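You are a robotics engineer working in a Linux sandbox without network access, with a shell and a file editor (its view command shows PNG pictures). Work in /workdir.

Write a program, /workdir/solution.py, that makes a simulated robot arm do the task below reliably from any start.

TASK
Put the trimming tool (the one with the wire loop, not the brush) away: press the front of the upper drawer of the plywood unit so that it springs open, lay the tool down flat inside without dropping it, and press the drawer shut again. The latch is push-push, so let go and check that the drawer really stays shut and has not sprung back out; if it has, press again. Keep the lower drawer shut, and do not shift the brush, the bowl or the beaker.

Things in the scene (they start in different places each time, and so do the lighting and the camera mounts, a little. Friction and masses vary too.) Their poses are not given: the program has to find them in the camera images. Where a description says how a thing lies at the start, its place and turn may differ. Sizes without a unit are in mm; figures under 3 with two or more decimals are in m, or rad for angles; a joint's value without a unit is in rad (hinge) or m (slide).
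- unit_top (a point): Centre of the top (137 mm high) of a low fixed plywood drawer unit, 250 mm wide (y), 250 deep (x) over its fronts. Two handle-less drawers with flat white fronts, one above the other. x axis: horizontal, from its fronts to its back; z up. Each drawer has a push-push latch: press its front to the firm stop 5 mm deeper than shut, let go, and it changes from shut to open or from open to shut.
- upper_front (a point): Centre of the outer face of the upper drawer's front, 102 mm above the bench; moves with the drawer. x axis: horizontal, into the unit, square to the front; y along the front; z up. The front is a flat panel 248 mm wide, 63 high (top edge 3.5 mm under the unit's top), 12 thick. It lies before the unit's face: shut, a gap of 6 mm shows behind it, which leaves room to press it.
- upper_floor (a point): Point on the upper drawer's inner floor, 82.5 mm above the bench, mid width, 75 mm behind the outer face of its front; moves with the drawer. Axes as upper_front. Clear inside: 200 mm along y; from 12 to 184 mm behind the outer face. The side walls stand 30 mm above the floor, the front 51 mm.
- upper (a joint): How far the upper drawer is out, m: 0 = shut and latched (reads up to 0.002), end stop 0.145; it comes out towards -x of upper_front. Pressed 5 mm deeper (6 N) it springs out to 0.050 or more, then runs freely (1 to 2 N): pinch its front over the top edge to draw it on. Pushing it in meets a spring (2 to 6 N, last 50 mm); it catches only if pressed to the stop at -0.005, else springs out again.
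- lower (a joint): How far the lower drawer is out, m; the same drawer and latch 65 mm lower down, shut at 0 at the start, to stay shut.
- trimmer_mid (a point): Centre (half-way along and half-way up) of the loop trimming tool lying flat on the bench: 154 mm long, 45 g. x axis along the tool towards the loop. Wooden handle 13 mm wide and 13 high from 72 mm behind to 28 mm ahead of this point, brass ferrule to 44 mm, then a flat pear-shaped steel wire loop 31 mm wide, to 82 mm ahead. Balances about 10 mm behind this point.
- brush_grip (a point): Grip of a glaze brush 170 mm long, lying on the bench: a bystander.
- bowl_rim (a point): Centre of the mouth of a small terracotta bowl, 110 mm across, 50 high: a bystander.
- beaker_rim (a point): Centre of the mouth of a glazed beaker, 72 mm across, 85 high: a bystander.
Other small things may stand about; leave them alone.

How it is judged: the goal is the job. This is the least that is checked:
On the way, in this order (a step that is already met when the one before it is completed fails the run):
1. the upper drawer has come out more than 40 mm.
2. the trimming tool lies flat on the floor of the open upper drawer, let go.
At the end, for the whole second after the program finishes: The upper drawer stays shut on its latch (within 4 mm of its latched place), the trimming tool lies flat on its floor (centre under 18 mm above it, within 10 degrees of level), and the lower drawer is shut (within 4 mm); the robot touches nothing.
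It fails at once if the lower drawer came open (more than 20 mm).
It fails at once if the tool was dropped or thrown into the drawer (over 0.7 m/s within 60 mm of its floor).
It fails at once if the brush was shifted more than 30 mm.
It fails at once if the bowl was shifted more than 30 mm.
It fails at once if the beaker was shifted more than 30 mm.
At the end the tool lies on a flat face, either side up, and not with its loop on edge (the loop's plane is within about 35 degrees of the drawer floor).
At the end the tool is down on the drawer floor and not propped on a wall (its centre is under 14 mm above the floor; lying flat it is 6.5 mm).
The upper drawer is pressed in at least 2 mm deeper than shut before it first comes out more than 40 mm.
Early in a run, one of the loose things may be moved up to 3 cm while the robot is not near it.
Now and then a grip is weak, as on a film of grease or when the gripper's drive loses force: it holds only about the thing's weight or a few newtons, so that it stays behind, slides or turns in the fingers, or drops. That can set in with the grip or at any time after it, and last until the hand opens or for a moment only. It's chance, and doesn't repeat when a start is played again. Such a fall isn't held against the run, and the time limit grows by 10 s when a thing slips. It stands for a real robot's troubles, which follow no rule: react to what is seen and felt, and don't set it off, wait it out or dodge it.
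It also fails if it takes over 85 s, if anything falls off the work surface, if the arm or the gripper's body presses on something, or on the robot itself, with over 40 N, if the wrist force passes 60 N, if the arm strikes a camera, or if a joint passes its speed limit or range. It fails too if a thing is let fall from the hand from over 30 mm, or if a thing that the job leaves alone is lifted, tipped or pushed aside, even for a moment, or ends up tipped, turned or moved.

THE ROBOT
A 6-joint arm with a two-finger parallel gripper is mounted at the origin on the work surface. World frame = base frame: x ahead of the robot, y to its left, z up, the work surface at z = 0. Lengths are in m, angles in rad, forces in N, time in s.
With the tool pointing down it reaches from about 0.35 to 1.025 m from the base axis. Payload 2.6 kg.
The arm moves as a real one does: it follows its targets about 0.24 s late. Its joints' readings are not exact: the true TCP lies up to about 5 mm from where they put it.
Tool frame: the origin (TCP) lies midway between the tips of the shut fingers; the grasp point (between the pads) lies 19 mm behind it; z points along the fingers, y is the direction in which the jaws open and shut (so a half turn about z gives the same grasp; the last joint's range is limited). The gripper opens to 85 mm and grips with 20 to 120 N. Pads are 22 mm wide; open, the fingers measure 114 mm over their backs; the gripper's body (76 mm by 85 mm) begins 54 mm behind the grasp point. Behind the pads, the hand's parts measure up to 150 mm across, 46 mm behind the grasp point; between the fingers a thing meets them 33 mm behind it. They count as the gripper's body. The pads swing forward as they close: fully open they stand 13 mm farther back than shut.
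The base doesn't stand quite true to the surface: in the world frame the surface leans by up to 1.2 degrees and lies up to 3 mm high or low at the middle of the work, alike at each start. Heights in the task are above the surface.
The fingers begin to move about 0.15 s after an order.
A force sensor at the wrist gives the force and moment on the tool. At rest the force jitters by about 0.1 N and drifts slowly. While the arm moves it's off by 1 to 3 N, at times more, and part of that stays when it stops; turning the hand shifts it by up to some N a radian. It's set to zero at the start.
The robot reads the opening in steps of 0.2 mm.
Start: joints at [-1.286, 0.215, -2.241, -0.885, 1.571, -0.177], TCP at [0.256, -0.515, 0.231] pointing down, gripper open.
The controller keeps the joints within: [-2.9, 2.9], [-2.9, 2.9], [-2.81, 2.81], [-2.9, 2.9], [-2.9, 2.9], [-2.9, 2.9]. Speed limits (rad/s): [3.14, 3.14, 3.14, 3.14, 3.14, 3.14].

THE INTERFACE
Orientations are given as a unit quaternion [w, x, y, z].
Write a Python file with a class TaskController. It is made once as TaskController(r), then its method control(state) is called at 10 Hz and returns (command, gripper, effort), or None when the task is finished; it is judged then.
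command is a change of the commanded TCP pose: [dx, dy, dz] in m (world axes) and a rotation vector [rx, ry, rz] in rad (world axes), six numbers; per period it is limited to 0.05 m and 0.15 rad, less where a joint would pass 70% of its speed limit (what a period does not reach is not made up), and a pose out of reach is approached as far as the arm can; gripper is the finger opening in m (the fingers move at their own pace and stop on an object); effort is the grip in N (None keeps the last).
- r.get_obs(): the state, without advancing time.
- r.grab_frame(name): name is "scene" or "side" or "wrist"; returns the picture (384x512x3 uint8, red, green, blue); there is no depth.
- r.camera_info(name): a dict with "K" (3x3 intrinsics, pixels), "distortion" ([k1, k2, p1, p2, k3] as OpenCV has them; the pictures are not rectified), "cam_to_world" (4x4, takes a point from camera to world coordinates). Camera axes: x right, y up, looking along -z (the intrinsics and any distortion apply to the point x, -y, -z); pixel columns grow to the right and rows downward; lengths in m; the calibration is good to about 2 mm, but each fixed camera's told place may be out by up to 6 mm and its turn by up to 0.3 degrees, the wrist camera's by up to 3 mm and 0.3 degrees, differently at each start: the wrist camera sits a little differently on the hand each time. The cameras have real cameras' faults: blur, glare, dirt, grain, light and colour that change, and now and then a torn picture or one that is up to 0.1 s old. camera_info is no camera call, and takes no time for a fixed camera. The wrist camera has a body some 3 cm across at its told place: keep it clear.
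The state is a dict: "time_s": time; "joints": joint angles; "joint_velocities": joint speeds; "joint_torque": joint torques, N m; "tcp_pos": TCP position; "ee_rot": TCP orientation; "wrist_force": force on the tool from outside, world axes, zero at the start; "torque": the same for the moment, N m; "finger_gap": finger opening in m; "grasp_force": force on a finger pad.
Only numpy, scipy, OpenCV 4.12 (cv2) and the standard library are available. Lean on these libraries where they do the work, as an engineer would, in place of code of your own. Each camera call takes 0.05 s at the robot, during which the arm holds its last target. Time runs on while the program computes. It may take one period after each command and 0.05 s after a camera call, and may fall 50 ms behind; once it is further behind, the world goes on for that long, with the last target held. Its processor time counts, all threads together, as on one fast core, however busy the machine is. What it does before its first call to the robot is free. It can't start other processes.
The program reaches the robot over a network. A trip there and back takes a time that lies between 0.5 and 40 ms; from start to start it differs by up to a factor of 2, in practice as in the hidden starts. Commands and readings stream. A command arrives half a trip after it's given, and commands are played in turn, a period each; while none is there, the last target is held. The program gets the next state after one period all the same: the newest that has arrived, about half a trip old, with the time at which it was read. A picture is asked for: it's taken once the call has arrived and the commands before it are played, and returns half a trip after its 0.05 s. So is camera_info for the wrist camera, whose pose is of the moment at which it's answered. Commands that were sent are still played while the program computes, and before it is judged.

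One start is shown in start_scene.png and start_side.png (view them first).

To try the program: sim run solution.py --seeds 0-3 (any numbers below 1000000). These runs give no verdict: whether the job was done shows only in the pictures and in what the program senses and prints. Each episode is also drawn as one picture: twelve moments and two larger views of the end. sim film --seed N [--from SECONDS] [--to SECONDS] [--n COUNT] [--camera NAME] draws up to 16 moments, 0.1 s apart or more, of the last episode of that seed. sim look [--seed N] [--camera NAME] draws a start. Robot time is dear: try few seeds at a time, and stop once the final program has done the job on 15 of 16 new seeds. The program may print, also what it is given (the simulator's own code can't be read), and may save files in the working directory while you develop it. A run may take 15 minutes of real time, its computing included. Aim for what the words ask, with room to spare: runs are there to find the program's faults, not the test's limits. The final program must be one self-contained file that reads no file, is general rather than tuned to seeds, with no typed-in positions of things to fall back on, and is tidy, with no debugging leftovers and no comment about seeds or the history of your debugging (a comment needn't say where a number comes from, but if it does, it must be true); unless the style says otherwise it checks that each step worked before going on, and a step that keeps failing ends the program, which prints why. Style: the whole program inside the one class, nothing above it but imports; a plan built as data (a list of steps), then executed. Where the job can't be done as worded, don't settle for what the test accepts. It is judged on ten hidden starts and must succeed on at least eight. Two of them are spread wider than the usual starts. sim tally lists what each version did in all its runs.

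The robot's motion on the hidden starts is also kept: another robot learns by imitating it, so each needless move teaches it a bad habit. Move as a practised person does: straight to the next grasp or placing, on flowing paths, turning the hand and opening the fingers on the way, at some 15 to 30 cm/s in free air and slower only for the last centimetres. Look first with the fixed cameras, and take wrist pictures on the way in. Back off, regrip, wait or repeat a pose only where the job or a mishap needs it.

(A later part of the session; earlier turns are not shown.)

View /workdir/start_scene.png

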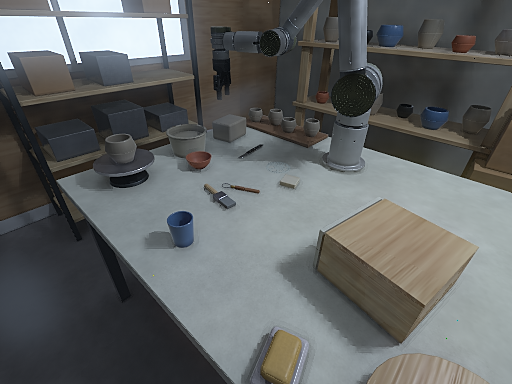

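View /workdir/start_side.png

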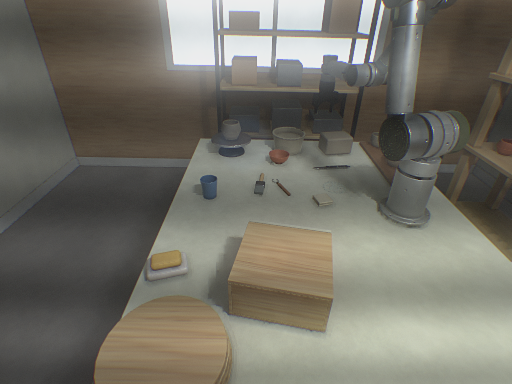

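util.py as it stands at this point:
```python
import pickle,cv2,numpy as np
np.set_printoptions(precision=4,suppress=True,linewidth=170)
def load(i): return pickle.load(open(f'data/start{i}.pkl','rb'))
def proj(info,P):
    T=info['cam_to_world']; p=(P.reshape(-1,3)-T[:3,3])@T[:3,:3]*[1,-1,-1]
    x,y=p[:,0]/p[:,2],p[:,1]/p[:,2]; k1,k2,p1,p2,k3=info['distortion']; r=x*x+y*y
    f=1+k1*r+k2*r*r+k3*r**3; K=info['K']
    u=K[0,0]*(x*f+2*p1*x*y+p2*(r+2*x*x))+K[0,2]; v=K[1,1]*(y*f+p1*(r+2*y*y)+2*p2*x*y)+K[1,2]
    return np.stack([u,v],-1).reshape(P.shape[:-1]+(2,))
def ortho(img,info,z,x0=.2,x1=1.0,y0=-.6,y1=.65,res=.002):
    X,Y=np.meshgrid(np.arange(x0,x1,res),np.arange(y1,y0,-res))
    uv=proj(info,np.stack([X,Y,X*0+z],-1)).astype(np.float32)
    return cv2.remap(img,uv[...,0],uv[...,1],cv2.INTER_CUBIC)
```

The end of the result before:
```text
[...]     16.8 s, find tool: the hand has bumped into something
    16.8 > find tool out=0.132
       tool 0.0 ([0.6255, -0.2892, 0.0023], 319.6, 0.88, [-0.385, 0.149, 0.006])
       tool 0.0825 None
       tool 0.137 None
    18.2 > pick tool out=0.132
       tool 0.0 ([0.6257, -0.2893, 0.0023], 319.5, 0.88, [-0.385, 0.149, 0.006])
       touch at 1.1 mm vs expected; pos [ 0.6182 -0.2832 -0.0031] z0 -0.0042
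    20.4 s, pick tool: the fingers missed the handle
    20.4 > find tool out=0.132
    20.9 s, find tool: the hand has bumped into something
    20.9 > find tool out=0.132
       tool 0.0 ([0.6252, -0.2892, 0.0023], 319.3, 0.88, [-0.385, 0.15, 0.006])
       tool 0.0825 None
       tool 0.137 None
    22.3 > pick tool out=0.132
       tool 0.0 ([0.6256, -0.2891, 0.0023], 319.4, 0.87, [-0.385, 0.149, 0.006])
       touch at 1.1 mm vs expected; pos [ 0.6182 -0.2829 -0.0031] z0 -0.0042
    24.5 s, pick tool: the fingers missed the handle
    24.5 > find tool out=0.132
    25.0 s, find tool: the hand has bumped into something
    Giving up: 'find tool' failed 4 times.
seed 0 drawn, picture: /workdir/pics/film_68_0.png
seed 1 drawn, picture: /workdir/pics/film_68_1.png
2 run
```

```bash
cd /workdir; cat > show.py <<'E'
import sys
from util import *
d=pickle.load(open(f'data/run{sys.argv[1]}.pkl','rb')); a,b=map(float,sys.argv[2:4])
M=np.c_[d['inward'],np.cross([0,0,1],d['inward']),[0,0,1]]
for st,cur,g,yaw,dr,op in d['log']:
    if a<=st['time_s']<=b: print(f"{st['time_s']:.2f} {cur[:8]:8} g",((g-d['origin'])@M*1e3).round(1),'p',((st['tcp_pos']-d['origin'])@M*1e3).round(1),'dr',(dr*1e3).round(1),'F',(st['wrist_force']@M).round(1),f"op {op*1e3:.0f} gap {st['finger_gap']*1e3:.1f} gf {st['grasp_force']:.1f}")
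E
python3 show.py 0 3.5 13; python3 show.py 1 10.5 13
```

```text
3.59 press op g [-23.6  -0.  112. ] p [-76.6  -7.3 125.9] dr [ 6.9 -7.1  9.1] F [0.4 0.6 0.1] op 0 gap 0.0 gf 0.0
3.69 press op g [-21.6  -0.  112. ] p [-56.6  -6.1 122.4] dr [ 6.9 -7.1  9.1] F [-0.2  0.6 -0.2] op 0 gap 0.0 gf 0.0
3.79 press op g [-19.6  -0.  112. ] p [-41.5  -5.2 119.8] dr [ 6.9 -7.1  9.1] F [-0.1  0.5  0.2] op 0 gap 0.0 gf 0.0
3.89 press op g [-17.6  -0.  112. ] p [-31.5  -4.  116.7] dr [ 6.9 -7.1  9.1] F [ 0.3  0.4 -0.6] op 0 gap 0.0 gf 0.0
3.99 press op g [-15.6  -0.  112. ] p [-25.6  -3.3 114.6] dr [ 6.9 -7.1  9.1] F [0.3 0.8 0.1] op 0 gap 0.0 gf 0.0
4.09 press op g [-13.6  -0.  112. ] p [-21.8  -3.  113.4] dr [ 6.9 -7.1  9.1] F [-0.1  0.5 -0.1] op 0 gap 0.0 gf 0.0
4.19 press op g [-11.6  -0.  112. ] p [-18.9  -2.9 112.8] dr [ 6.9 -7.1  9.1] F [-0.3  0.4 -0.1] op 0 gap 0.0 gf 0.0
4.29 press op g [ -9.6  -0.  112. ] p [-16.5  -2.8 112.5] dr [ 6.9 -7.1  9.1] F [-0.2  0.5 -0.2] op 0 gap 0.0 gf 0.0
4.39 press op g [ -7.6  -0.  112. ] p [-14.2  -2.8 112.3] dr [ 6.9 -7.1  9.1] F [-0.3  0.8 -0.4] op 0 gap 0.0 gf 0.0
4.49 press op g [ -5.6  -0.  112. ] p [-12.8  -2.8 112.2] dr [ 6.9 -7.1  9.1] F [-6.4  2.9  5. ] op 0 gap -0.0 gf 3.0
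4.59 press op g [ -3.6  -0.  112. ] p [-10.8  -2.8 112.2] dr [ 6.9 -7.1  9.1] F [-6.   2.7  4.4] op 0 gap -0.0 gf 2.9
4.69 press op g [ -2.9  -0.  112. ] p [ -8.9  -2.8 112.2] dr [ 6.9 -7.1  9.1] F [-7.5  3.6  5.8] op 0 gap -0.0 gf 3.5
4.79 press op g [ -5.5  -0.  112. ] p [ -7.5  -2.8 112.1] dr [ 6.9 -7.1  9.1] F [-13.    6.2  11. ] op 0 gap -0.0 gf 6.5
4.89 press op g [-13.1  -0.  112. ] p [ -7.3  -2.9 112. ] dr [ 6.9 -7.1  9.1] F [-23.3  10.3  19.3] op 0 gap -0.0 gf 11.7
4.99 press op g [-25.8  -0.  112. ] p [ -7.3  -2.9 112. ] dr [ 6.9 -7.1  9.1] F [-26.1  12.2  22.5] op 0 gap -0.0 gf 13.2
5.09 press op g [-40.6  -0.  112.2] p [ -7.3  -2.9 112. ] dr [ 6.9 -7.1  9.1] F [-25.7  12.5  22.4] op 0 gap -0.0 gf 13.1
5.19 press op g [-53.2  -0.  115.2] p [ -8.   -3.  111.5] dr [ 6.9 -7.1  9.1] F [-1.3  0.5  2.4] op 0 gap -0.0 gf 1.1
5.29 press op g [-58.4   0.  122. ] p [-16.2  -3.  110.8] dr [ 6.9 -7.1  9.1] F [-1.7 -0.7  2.4] op 0 gap -0.0 gf 1.1
5.39 press op g [-56.    0.  132.5] p [-29.1  -1.6 109.5] dr [ 6.9 -7.1  9.1] F [-1.3 -0.5 -1.8] op 0 gap -0.0 gf 0.8
5.49 press op g [-50.5   0.  143.8] p [-41.5  -1.  111.7] dr [ 6.9 -7.1  9.1] F [-2.6  0.6 -1.9] op 0 gap -0.0 gf 0.7
5.59 press op g [-47.1   0.  150.6] p [-48.4  -3.  119.2] dr [ 6.9 -7.1  9.1] F [-0.4  1.5  0.2] op 0 gap -0.0 gf 0.2
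5.69 press op g [-46.   0. 153.] p [-50.7  -3.6 127.8] dr [ 6.9 -7.1  9.1] F [ 1.9  1.8 -1.1] op 0 gap -0.0 gf 2.6
5.79 press op g [-46.   0. 153.] p [-51.2  -1.3 135.7] dr [ 7.3 -6.9  9. ] F [-0.4  1.3 -0.2] op 42 gap 0.0 gf 0.0
5.89 draw out g [-46.  -0. 150.] p [-49.8  -2.4 143.9] dr [ 8.2 -7.3  9. ] F [-0.6  0.5  0.6] op 42 gap 0.0 gf 0.0
6.17 draw out g [-46.   -0.  141.5] p [-46.2  -2.3 151.9] dr [ 8.7 -7.4  8.8] F [-0.2  0.6  0. ] op 42 gap 27.1 gf 0.0
6.28 draw out g [-46.   -0.  128.5] p [-45.5  -2.1 152.2] dr [ 9.  -7.2  8.7] F [-0.1  0.4 -0.1] op 42 gap 41.2 gf 0.0
6.38 draw out g [-46.  -0. 120.] p [-44.6  -2.  152.1] dr [ 9.4 -6.9  9.4] F [-0.1  0.7  0.3] op 42 gap 41.9 gf 0.0
6.47 draw out g [-46.  -0. 117.] p [-42.9  -4.7 148.8] dr [10.5 -6.5 10.3] F [0.2 0.3 1.2] op 42 gap 41.9 gf 0.0
6.58 draw out g [-46.  -0. 117.] p [-43.2  -4.  139.1] dr [11.2 -6.3 10.6] F [-0.4  0.9 -0.2] op 0 gap 41.9 gf 0.0
6.67 draw out g [-46.  -0. 117.] p [-43.7  -3.1 129.7] dr [11.6 -6.1 10.8] F [-0.2  0.5 -0.3] op 0 gap 41.9 gf 0.0
6.78 draw out g [-46.  -0. 117.] p [-44.3  -2.1 123.1] dr [11.9 -6.  10.9] F [-0.4  0.6 -0.5] op 0 gap 41.5 gf 0.0
6.88 draw out g [-46.  -0. 117.] p [-44.9  -0.7 119.4] dr [11.7 -5.8 10.9] F [-0.1  0.6 -0.1] op 0 gap 27.4 gf 0.0
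6.97 draw out g [-48.8   0.  117. ] p [-45.5   0.5 117.5] dr [11.7 -5.8 10.9] F [-0.2  0.7 -0. ] op 0 gap 12.4 gf 0.0
7.08 draw out g [-57.   0. 117.] p [-45.3   0.5 117.6] dr [11.7 -5.8 10.9] F [-0.5  2.9  8.2] op 0 gap 11.3 gf 24.2
7.17 draw out g [-70.7   0.  117. ] p [-45.3   0.5 117.6] dr [11.7 -5.8 10.9] F [0.7 0.8 7.1] op 0 gap 11.3 gf 24.1
7.28 draw out g [-86.  -0. 117.] p [-46.8   0.5 117.6] dr [11.7 -5.8 10.9] F [ 1.5 -2.8  3.8] op 0 gap 11.3 gf 23.8
7.38 draw out g [-101.3    0.   117. ] p [-52.5   0.4 117.6] dr [11.7 -5.8 10.9] F [ 1.9 -1.2 10.6] op 0 gap 11.3 gf 24.4
7.47 draw out g [-115.    0.  117.] p [-61.7   0.4 117.6] dr [11.7 -5.8 10.9] F [ 2.3  4.3 20.5] op 0 gap 11.3 gf 25.7
7.58 draw out g [-123.2    0.   117. ] p [-73.7   0.3 117.5] dr [11.7 -5.8 10.9] F [ 2.2  9.2 30. ] op 0 gap 11.3 gf 27.0
7.67 draw out g [-126.    0.  117.] p [-87.1   0.2 117.5] dr [11.7 -5.8 10.9] F [ 1.6 13.7 37.7] op 0 gap 11.3 gf 28.0
7.78 draw out g [-126.    0.  117.] p [-100.3    0.1  117.5] dr [11.7 -5.8 10.9] F [ 1.4 14.5 41.1] op 0 gap 11.3 gf 28.4
7.88 draw out g [-126.    0.  117.] p [-110.7    0.1  117.5] dr [11.7 -5.8 10.9] F [ 0.9 13.7 41.2] op 38 gap 11.3 gf 28.4
7.97 draw out g [-126.    0.  117.] p [-117.3    0.1  117.6] dr [11.7 -5.8 10.9] F [-0.  12.9 39.3] op 38 gap 11.3 gf 28.2
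8.07 pick too g [-126.     0.   119.9] p [-120.7    0.1  117.5] dr [12.1 -4.5 11.1] F [ 3.9  3.6 22.4] op 38 gap 11.8 gf 11.3
8.18 pick too g [-126.     0.   128.2] p [-124.5    2.1  115. ] dr [11.2 -4.4 10.2] F [-0.2  0.9  1.6] op 38 gap 25.9 gf 0.0
8.28 pick too g [-126.1   -0.8  139.4] p [-125.9    2.5  114.2] dr [10.5 -4.6  9.2] F [-0.7  0.8 -1.3] op 38 gap 37.8 gf 0.0
8.38 pick too g [-127.7   -8.7  147. ] p [-127.3    2.7  116.1] dr [ 9.9 -5.   8.7] F [-0.7  0.4 -0.8] op 38 gap 38.0 gf 0.0
8.47 pick too g [-130.7  -24.5  151.5] p [-128.6    4.3  121.3] dr [ 9.  -5.3  8.2] F [-0.5  0.7 -0.1] op 38 gap 38.0 gf 0.0
8.57 pick too g [-134.9  -46.4  153. ] p [-129.     3.2  129.5] dr [ 8.3 -5.5  7.9] F [-0.4  0.8 -0.6] op 38 gap 38.0 gf 0.0
8.68 pick too g [-139.9  -71.9  153. ] p [-129.4   -3.   138. ] dr [ 7.9 -5.6  7.7] F [-0.4  0.9 -0.2] op 38 gap 38.0 gf 0.0
8.78 pick too g [-144.8  -97.4  153. ] p [-130.8  -14.6  144.4] dr [ 7.8 -5.6  7.5] F [0.1 0.3 0.2] op 38 gap 38.0 gf 0.0
8.88 pick too g [-149.7 -123.   153. ] p [-133.3  -31.8  148.4] dr [ 7.7 -5.6  7.4] F [ 0.   1.3 -0.8] op 38 gap 38.0 gf 0.0
8.97 pick too g [-154.7 -148.6  153. ] p [-136.5  -54.3  153.3] dr [ 7.6 -5.6  7.5] F [-0.4  0.6  1.8] op 38 gap 38.0 gf 0.0
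9.07 pick too g [-159.6 -174.1  153. ] p [-140.8  -78.   154.6] dr [ 7.6 -5.5  7.7] F [-0.6  0.8  0.2] op 38 gap 38.0 gf 0.0
9.18 pick too g [-164.5 -199.7  153. ] p [-145.5 -102.7  155.1] dr [ 7.5 -5.4  7.8] F [-0.4  0.6 -0. ] op 38 gap 38.0 gf 0.0
9.28 pick too g [-169.5 -225.2  153. ] p [-150.3 -127.8  155.1] dr [ 7.3 -5.3  7.9] F [-0.3  0.5  0.3] op 38 gap 38.0 gf 0.0
9.38 pick too g [-174.4 -250.8  153. ] p [-155.2 -153.1  154.8] dr [ 7.2 -5.2  8. ] F [-0.5  0.8  0.2] op 38 gap 38.0 gf 0.0
9.47 pick too g [-179.3 -276.4  153. ] p [-160.2 -178.6  154.5] dr [ 7.1 -5.2  8.1] F [-0.7  0.4  0.4] op 38 gap 38.0 gf 0.0
9.57 pick too g [-184.2 -301.7  152.7] p [-165.1 -204.2  154.1] dr [ 7.  -5.1  8.2] F [-0.2  0.2 -0.2] op 38 gap 38.0 gf 0.0
9.68 pick too g [-188.2 -322.4  147.8] p [-170.1 -229.8  153.7] dr [ 6.8 -5.   8.2] F [-0.7 -0.1  0.6] op 38 gap 38.0 gf 0.0
9.78 pick too g [-190.7 -335.5  137.5] p [-175.1 -255.4  153.2] dr [ 6.7 -4.9  8.2] F [-0.2  0.5 -0.2] op 38 gap 38.0 gf 0.0
9.88 pick too g [-192.  -342.   121.7] p [-180.  -280.6  152.5] dr [ 6.6 -4.9  8.2] F [-0.4  0.7  0.4] op 38 gap 38.0 gf 0.0
9.97 pick too g [-192.1 -342.8  100.4] p [-184.4 -303.1  149.5] dr [ 6.4 -4.8  8.3] F [-0.4  1.1  0.3] op 38 gap 38.0 gf 0.0
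10.07 pick too g [-192.1 -342.8   82.4] p [-187.9 -320.5  142.4] dr [ 6.3 -4.7  8.3] F [0.1 0.1 0.4] op 38 gap 38.0 gf 0.0
10.18 pick too g [-192.1 -342.8   70. ] p [-190.4 -330.4  129. ] dr [ 5.9 -4.6  8.2] F [-0.3  0.5  0.4] op 38 gap 38.0 gf 0.0
10.28 pick too g [-191.5 -343.5   58.9] p [-191.7 -335.8  111.7] dr [ 5.6 -4.6  7.9] F [-1.1  0.7  0. ] op 38 gap 38.0 gf 0.0
10.47 pick too g [-190.8 -344.4   45.6] p [-192.7 -339.2   79.7] dr [ 4.9 -4.5  7.3] F [-0.2  0.7 -1.2] op 38 gap 38.0 gf 0.0
10.57 pick too g [-190.4 -345.    32.4] p [-192.4 -343.1   73.8] dr [ 5.3 -4.7  7.6] F [-0.6  0.6  0.6] op 38 gap 38.0 gf 0.0
10.68 pick too g [-190.2 -345.2   19.9] p [-192.2 -346.8   67. ] dr [ 6.3 -5.1  8.4] F [-0.6  0.3  1.1] op 38 gap 38.0 gf 0.0
10.78 pick too g [-190.2 -345.2   11.6] p [-192.3 -348.2   55.7] dr [ 6.9 -5.4  8.7] F [-1.   0.9  0.5] op 38 gap 38.0 gf 0.0
10.88 pick too g [-190.2 -345.2    8. ] p [-192.2 -349.1   43.1] dr [ 7.4 -5.7  8.8] F [-0.7  0.7 -0.1] op 38 gap 38.0 gf 0.0
10.97 pick too g [-190.2 -345.2    6.6] p [-192.3 -348.8   30.2] dr [ 7.7 -6.1  8.8] F [-0.7  0.4 -0.3] op 38 gap 38.0 gf 0.0
11.07 pick too g [-190.2 -345.2    5.2] p [-192.3 -348.2   19.8] dr [ 8.  -6.6  8.7] F [-0.4  0.8 -1.1] op 38 gap 38.0 gf 0.0
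11.18 pick too g [-190.2 -345.2    3.8] p [-192.3 -348.    13.5] dr [ 8.4 -7.2  8.8] F [-0.5  1.1 -0.6] op 38 gap 38.0 gf 0.0
11.28 pick too g [-190.2 -345.2    2.4] p [-192.2 -348.    10.2] dr [ 8.9 -7.7  9.2] F [-0.7  1.  -0.2] op 38 gap 38.0 gf 0.0
11.38 pick too g [-190.2 -345.2    1. ] p [-191.3 -347.8    8.1] dr [ 9.3 -7.8  9.6] F [-0.6  0.7 -0.1] op 38 gap 38.0 gf 0.0
11.47 pick too g [-190.2 -345.2   -0.4] p [-190.3 -347.4    6.3] dr [ 9.7 -7.7  9.9] F [-0.4  0.5 -0.6] op 38 gap 38.0 gf 0.0
11.57 pick too g [-190.2 -345.2   -1.8] p [-189.5 -347.     4.5] dr [10.  -7.4 10. ] F [-0.3  0.5 -0. ] op 38 gap 38.0 gf 0.0
11.68 pick too g [-190.2 -345.2   -3.2] p [-189.1 -346.6    2.7] dr [10.3 -7.2 10. ] F [-0.6  0.6  0.1] op 38 gap 38.0 gf 0.0
11.78 pick too g [-190.2 -345.2   -4.6] p [-189.  -346.4    1. ] dr [10.5 -7.  10. ] F [-0.5  0.5  0.1] op 38 gap 38.0 gf 0.0
11.88 pick too g [-190.2 -345.2   -6. ] p [-189.1 -346.1   -0.6] dr [10.7 -6.9 10. ] F [-0.6  0.6 -0.2] op 38 gap 38.0 gf 0.0
11.97 pick too g [-190.2 -345.2    1.6] p [-189.1 -346.1   -1.4] dr [10.7 -6.9 10. ] F [-0.9  5.8  6.1] op 0 gap 38.0 gf 2.9
12.07 find too g [-190.2 -345.2    4.2] p [-189.1 -346.2   -1.6] dr [11.1 -6.7 10.8] F [-2.2 20.5 23.8] op 38 gap 38.0 gf 12.1
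12.18 find too g [-189.4 -343.1    2.3] p [-189.2 -346.3   -1.5] dr [11.4 -6.5 11.5] F [-2.3 25.5 31.4] op 38 gap 37.6 gf 16.9
12.28 find too g [-189.4 -343.1    2.3] p [-190.4 -348.2   -0.3] dr [12.2 -7.  11.4] F [-3.  -1.6  7.4] op 38 gap 25.4 gf 2.4
12.38 find too g [-189.4 -343.1    2.3] p [-187.3 -345.7   -1.3] dr [12.2 -6.  10.1] F [4.1 0.6 3.8] op 38 gap 37.6 gf 1.1
12.47 find too g [-189.4 -343.1    2.3] p [-190.1 -344.4   -1.4] dr [11.9 -6.4  9. ] F [-1.6 -2.5  1.5] op 38 gap 38.0 gf 1.5
12.57 find too g [-189.4 -343.1    5. ] p [-189.  -341.9   -1.4] dr [11.2 -6.1  8.4] F [0.6 0.  0.8] op 38 gap 38.0 gf 0.4
12.68 find too g [-189.4 -343.1   12.6] p [-189.8 -340.6   -0.8] dr [10.5 -6.1  8. ] F [-0.8  0.8 -0.5] op 38 gap 38.0 gf 0.0
12.78 find too g [-189.4 -343.1   25.4] p [-189.3 -340.7    1.2] dr [10.1 -5.8  8.1] F [ 0.2  0.6 -0.3] op 38 gap 38.0 gf 0.0
12.88 find too g [-189.4 -343.1   43.3] p [-189.6 -341.1    4.1] dr [ 9.9 -5.9  8.3] F [-0.6  0.7 -0.5] op 38 gap 38.0 gf 0.0
12.97 find too g [-189.4 -343.1   66.2] p [-189.3 -341.4    9.9] dr [ 9.7 -5.8  8.4] F [-0.4  0.2 -0.4] op 38 gap 38.0 gf 0.0
10.53 pick too g [-382.8  152.3   70. ] p [-374.  147.  132.] dr [ 0.8 -3.8  3.8] F [-1.1  0.2  0.8] op 38 gap 38.0 gf 0.0
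10.62 pick too g [-381.   153.2   58.9] p [-378.8  150.1  114.3] dr [ 0.8 -3.7  3.8] F [-0.6 -0.7 -1. ] op 38 gap 38.0 gf 0.0
10.82 pick too g [-379.   154.3   45.8] p [-381.5  152.9   81.9] dr [ 0.6 -3.6  3.7] F [ 1.   0.2 -1. ] op 38 gap 38.0 gf 0.0
10.93 pick too g [-377.6  155.    32.6] p [-382.6  152.2   74.7] dr [ 0.7 -3.6  3.9] F [-0.1 -0.4  0.3] op 38 gap 38.0 gf 0.0
11.03 pick too g [-377.2  155.2   20. ] p [-382.9  151.8   66.7] dr [ 1.1 -3.9  4.5] F [0.1 0.2 0.5] op 38 gap 38.0 gf 0.0
11.12 pick too g [-377.2  155.2   11.7] p [-382.7  152.1   55.9] dr [ 1.4 -4.3  4.7] F [ 0.  -0.4  0.1] op 38 gap 38.0 gf 0.0
11.22 pick too g [-377.2  155.2    8. ] p [-381.8  153.    43.2] dr [ 1.6 -4.6  4.9] F [ 0.4 -0.2  0.2] op 38 gap 38.0 gf 0.0
11.32 pick too g [-377.2  155.2    6.6] p [-380.2  154.5   29.8] dr [ 1.7 -4.9  4.8] F [ 0.9 -0.2 -0.2] op 38 gap 38.0 gf 0.0
11.43 pick too g [-377.2  155.2    5.2] p [-378.6  156.    18.8] dr [ 1.4 -5.   4.4] F [ 0.  -0.1 -1. ] op 38 gap 38.0 gf 0.0
11.53 pick too g [-377.2  155.2    3.8] p [-377.5  156.9   11.8] dr [ 0.9 -5.   4.1] F [-0.2 -0.1 -0.6] op 38 gap 38.0 gf 0.0
11.62 pick too g [-377.2  155.2    2.4] p [-377.1  157.1    8.2] dr [ 0.4 -5.   4. ] F [-0.1 -0.  -0.3] op 38 gap 38.0 gf 0.0
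11.72 pick too g [-377.2  155.2    1. ] p [-376.2  157.1    5.9] dr [ 0.  -4.8  3.9] F [-0.1 -0.1 -0. ] op 38 gap 38.0 gf 0.0
11.82 pick too g [-377.2  155.2   -0.4] p [-375.6  156.5    4.1] dr [-0.2 -4.4  3.8] F [ 0.2 -0.1 -0.1] op 38 gap 38.0 gf 0.0
11.93 pick too g [-377.2  155.2   -1.8] p [-376.1  155.3    3.2] dr [ 0.1 -4.2  3.9] F [-0.1 -0.4  0.3] op 38 gap 38.0 gf 0.0
12.03 pick too g [-377.2  155.2   -3.2] p [-376.3  154.6    1.9] dr [ 0.3 -4.1  3.9] F [-0.2 -0.4  0. ] op 38 gap 38.0 gf 0.0
12.12 pick too g [-377.2  155.2    4.1] p [-376.6  154.3    1.1] dr [ 0.3 -4.1  3.9] F [5.6 6.  8.2] op 0 gap 38.0 gf 3.9
12.22 find too g [-377.2  155.2    7.2] p [-376.6  154.2    1. ] dr [ 0.6 -3.9  4.6] F [18.6 20.  32.8] op 38 gap 38.0 gf 16.6
12.32 find too g [-374.6  156.5    4.9] p [-376.7  154.2    1. ] dr [ 0.8 -3.8  5.2] F [20.4 23.5 39. ] op 38 gap 37.6 gf 20.4
12.43 find too g [-374.6  156.5    4.9] p [-378.   152.4    2.2] dr [ 1.7 -4.   5.1] F [ 0.1 -2.7  6.6] op 38 gap 25.4 gf 2.0
12.53 find too g [-374.6  156.5    4.9] p [-378.1  153.9    1.5] dr [ 1.9 -4.3  3.8] F [-0.6  0.6  0.1] op 38 gap 37.6 gf 0.0
12.62 find too g [-374.6  156.5    4.9] p [-376.7  153.3    2.3] dr [ 2.5 -4.2  3.2] F [ 0.4 -0.7  0.4] op 38 gap 38.0 gf 0.0
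12.72 find too g [-374.6  156.5    8. ] p [-375.4  155.     2.6] dr [ 2.5 -4.1  2.9] F [-0.   0.2  0. ] op 38 gap 38.0 gf 0.0
12.82 find too g [-374.6  156.5   16.8] p [-374.7  155.8    3.9] dr [ 2.4 -4.   3. ] F [ 0.  -0.   0.2] op 38 gap 38.0 gf 0.0
12.93 find too g [-374.6  156.5   31.7] p [-373.7  156.2    5.1] dr [ 2.3 -3.6  3.2] F [ 0.4 -0.8  0. ] op 38 gap 38.0 gf 0.0
```

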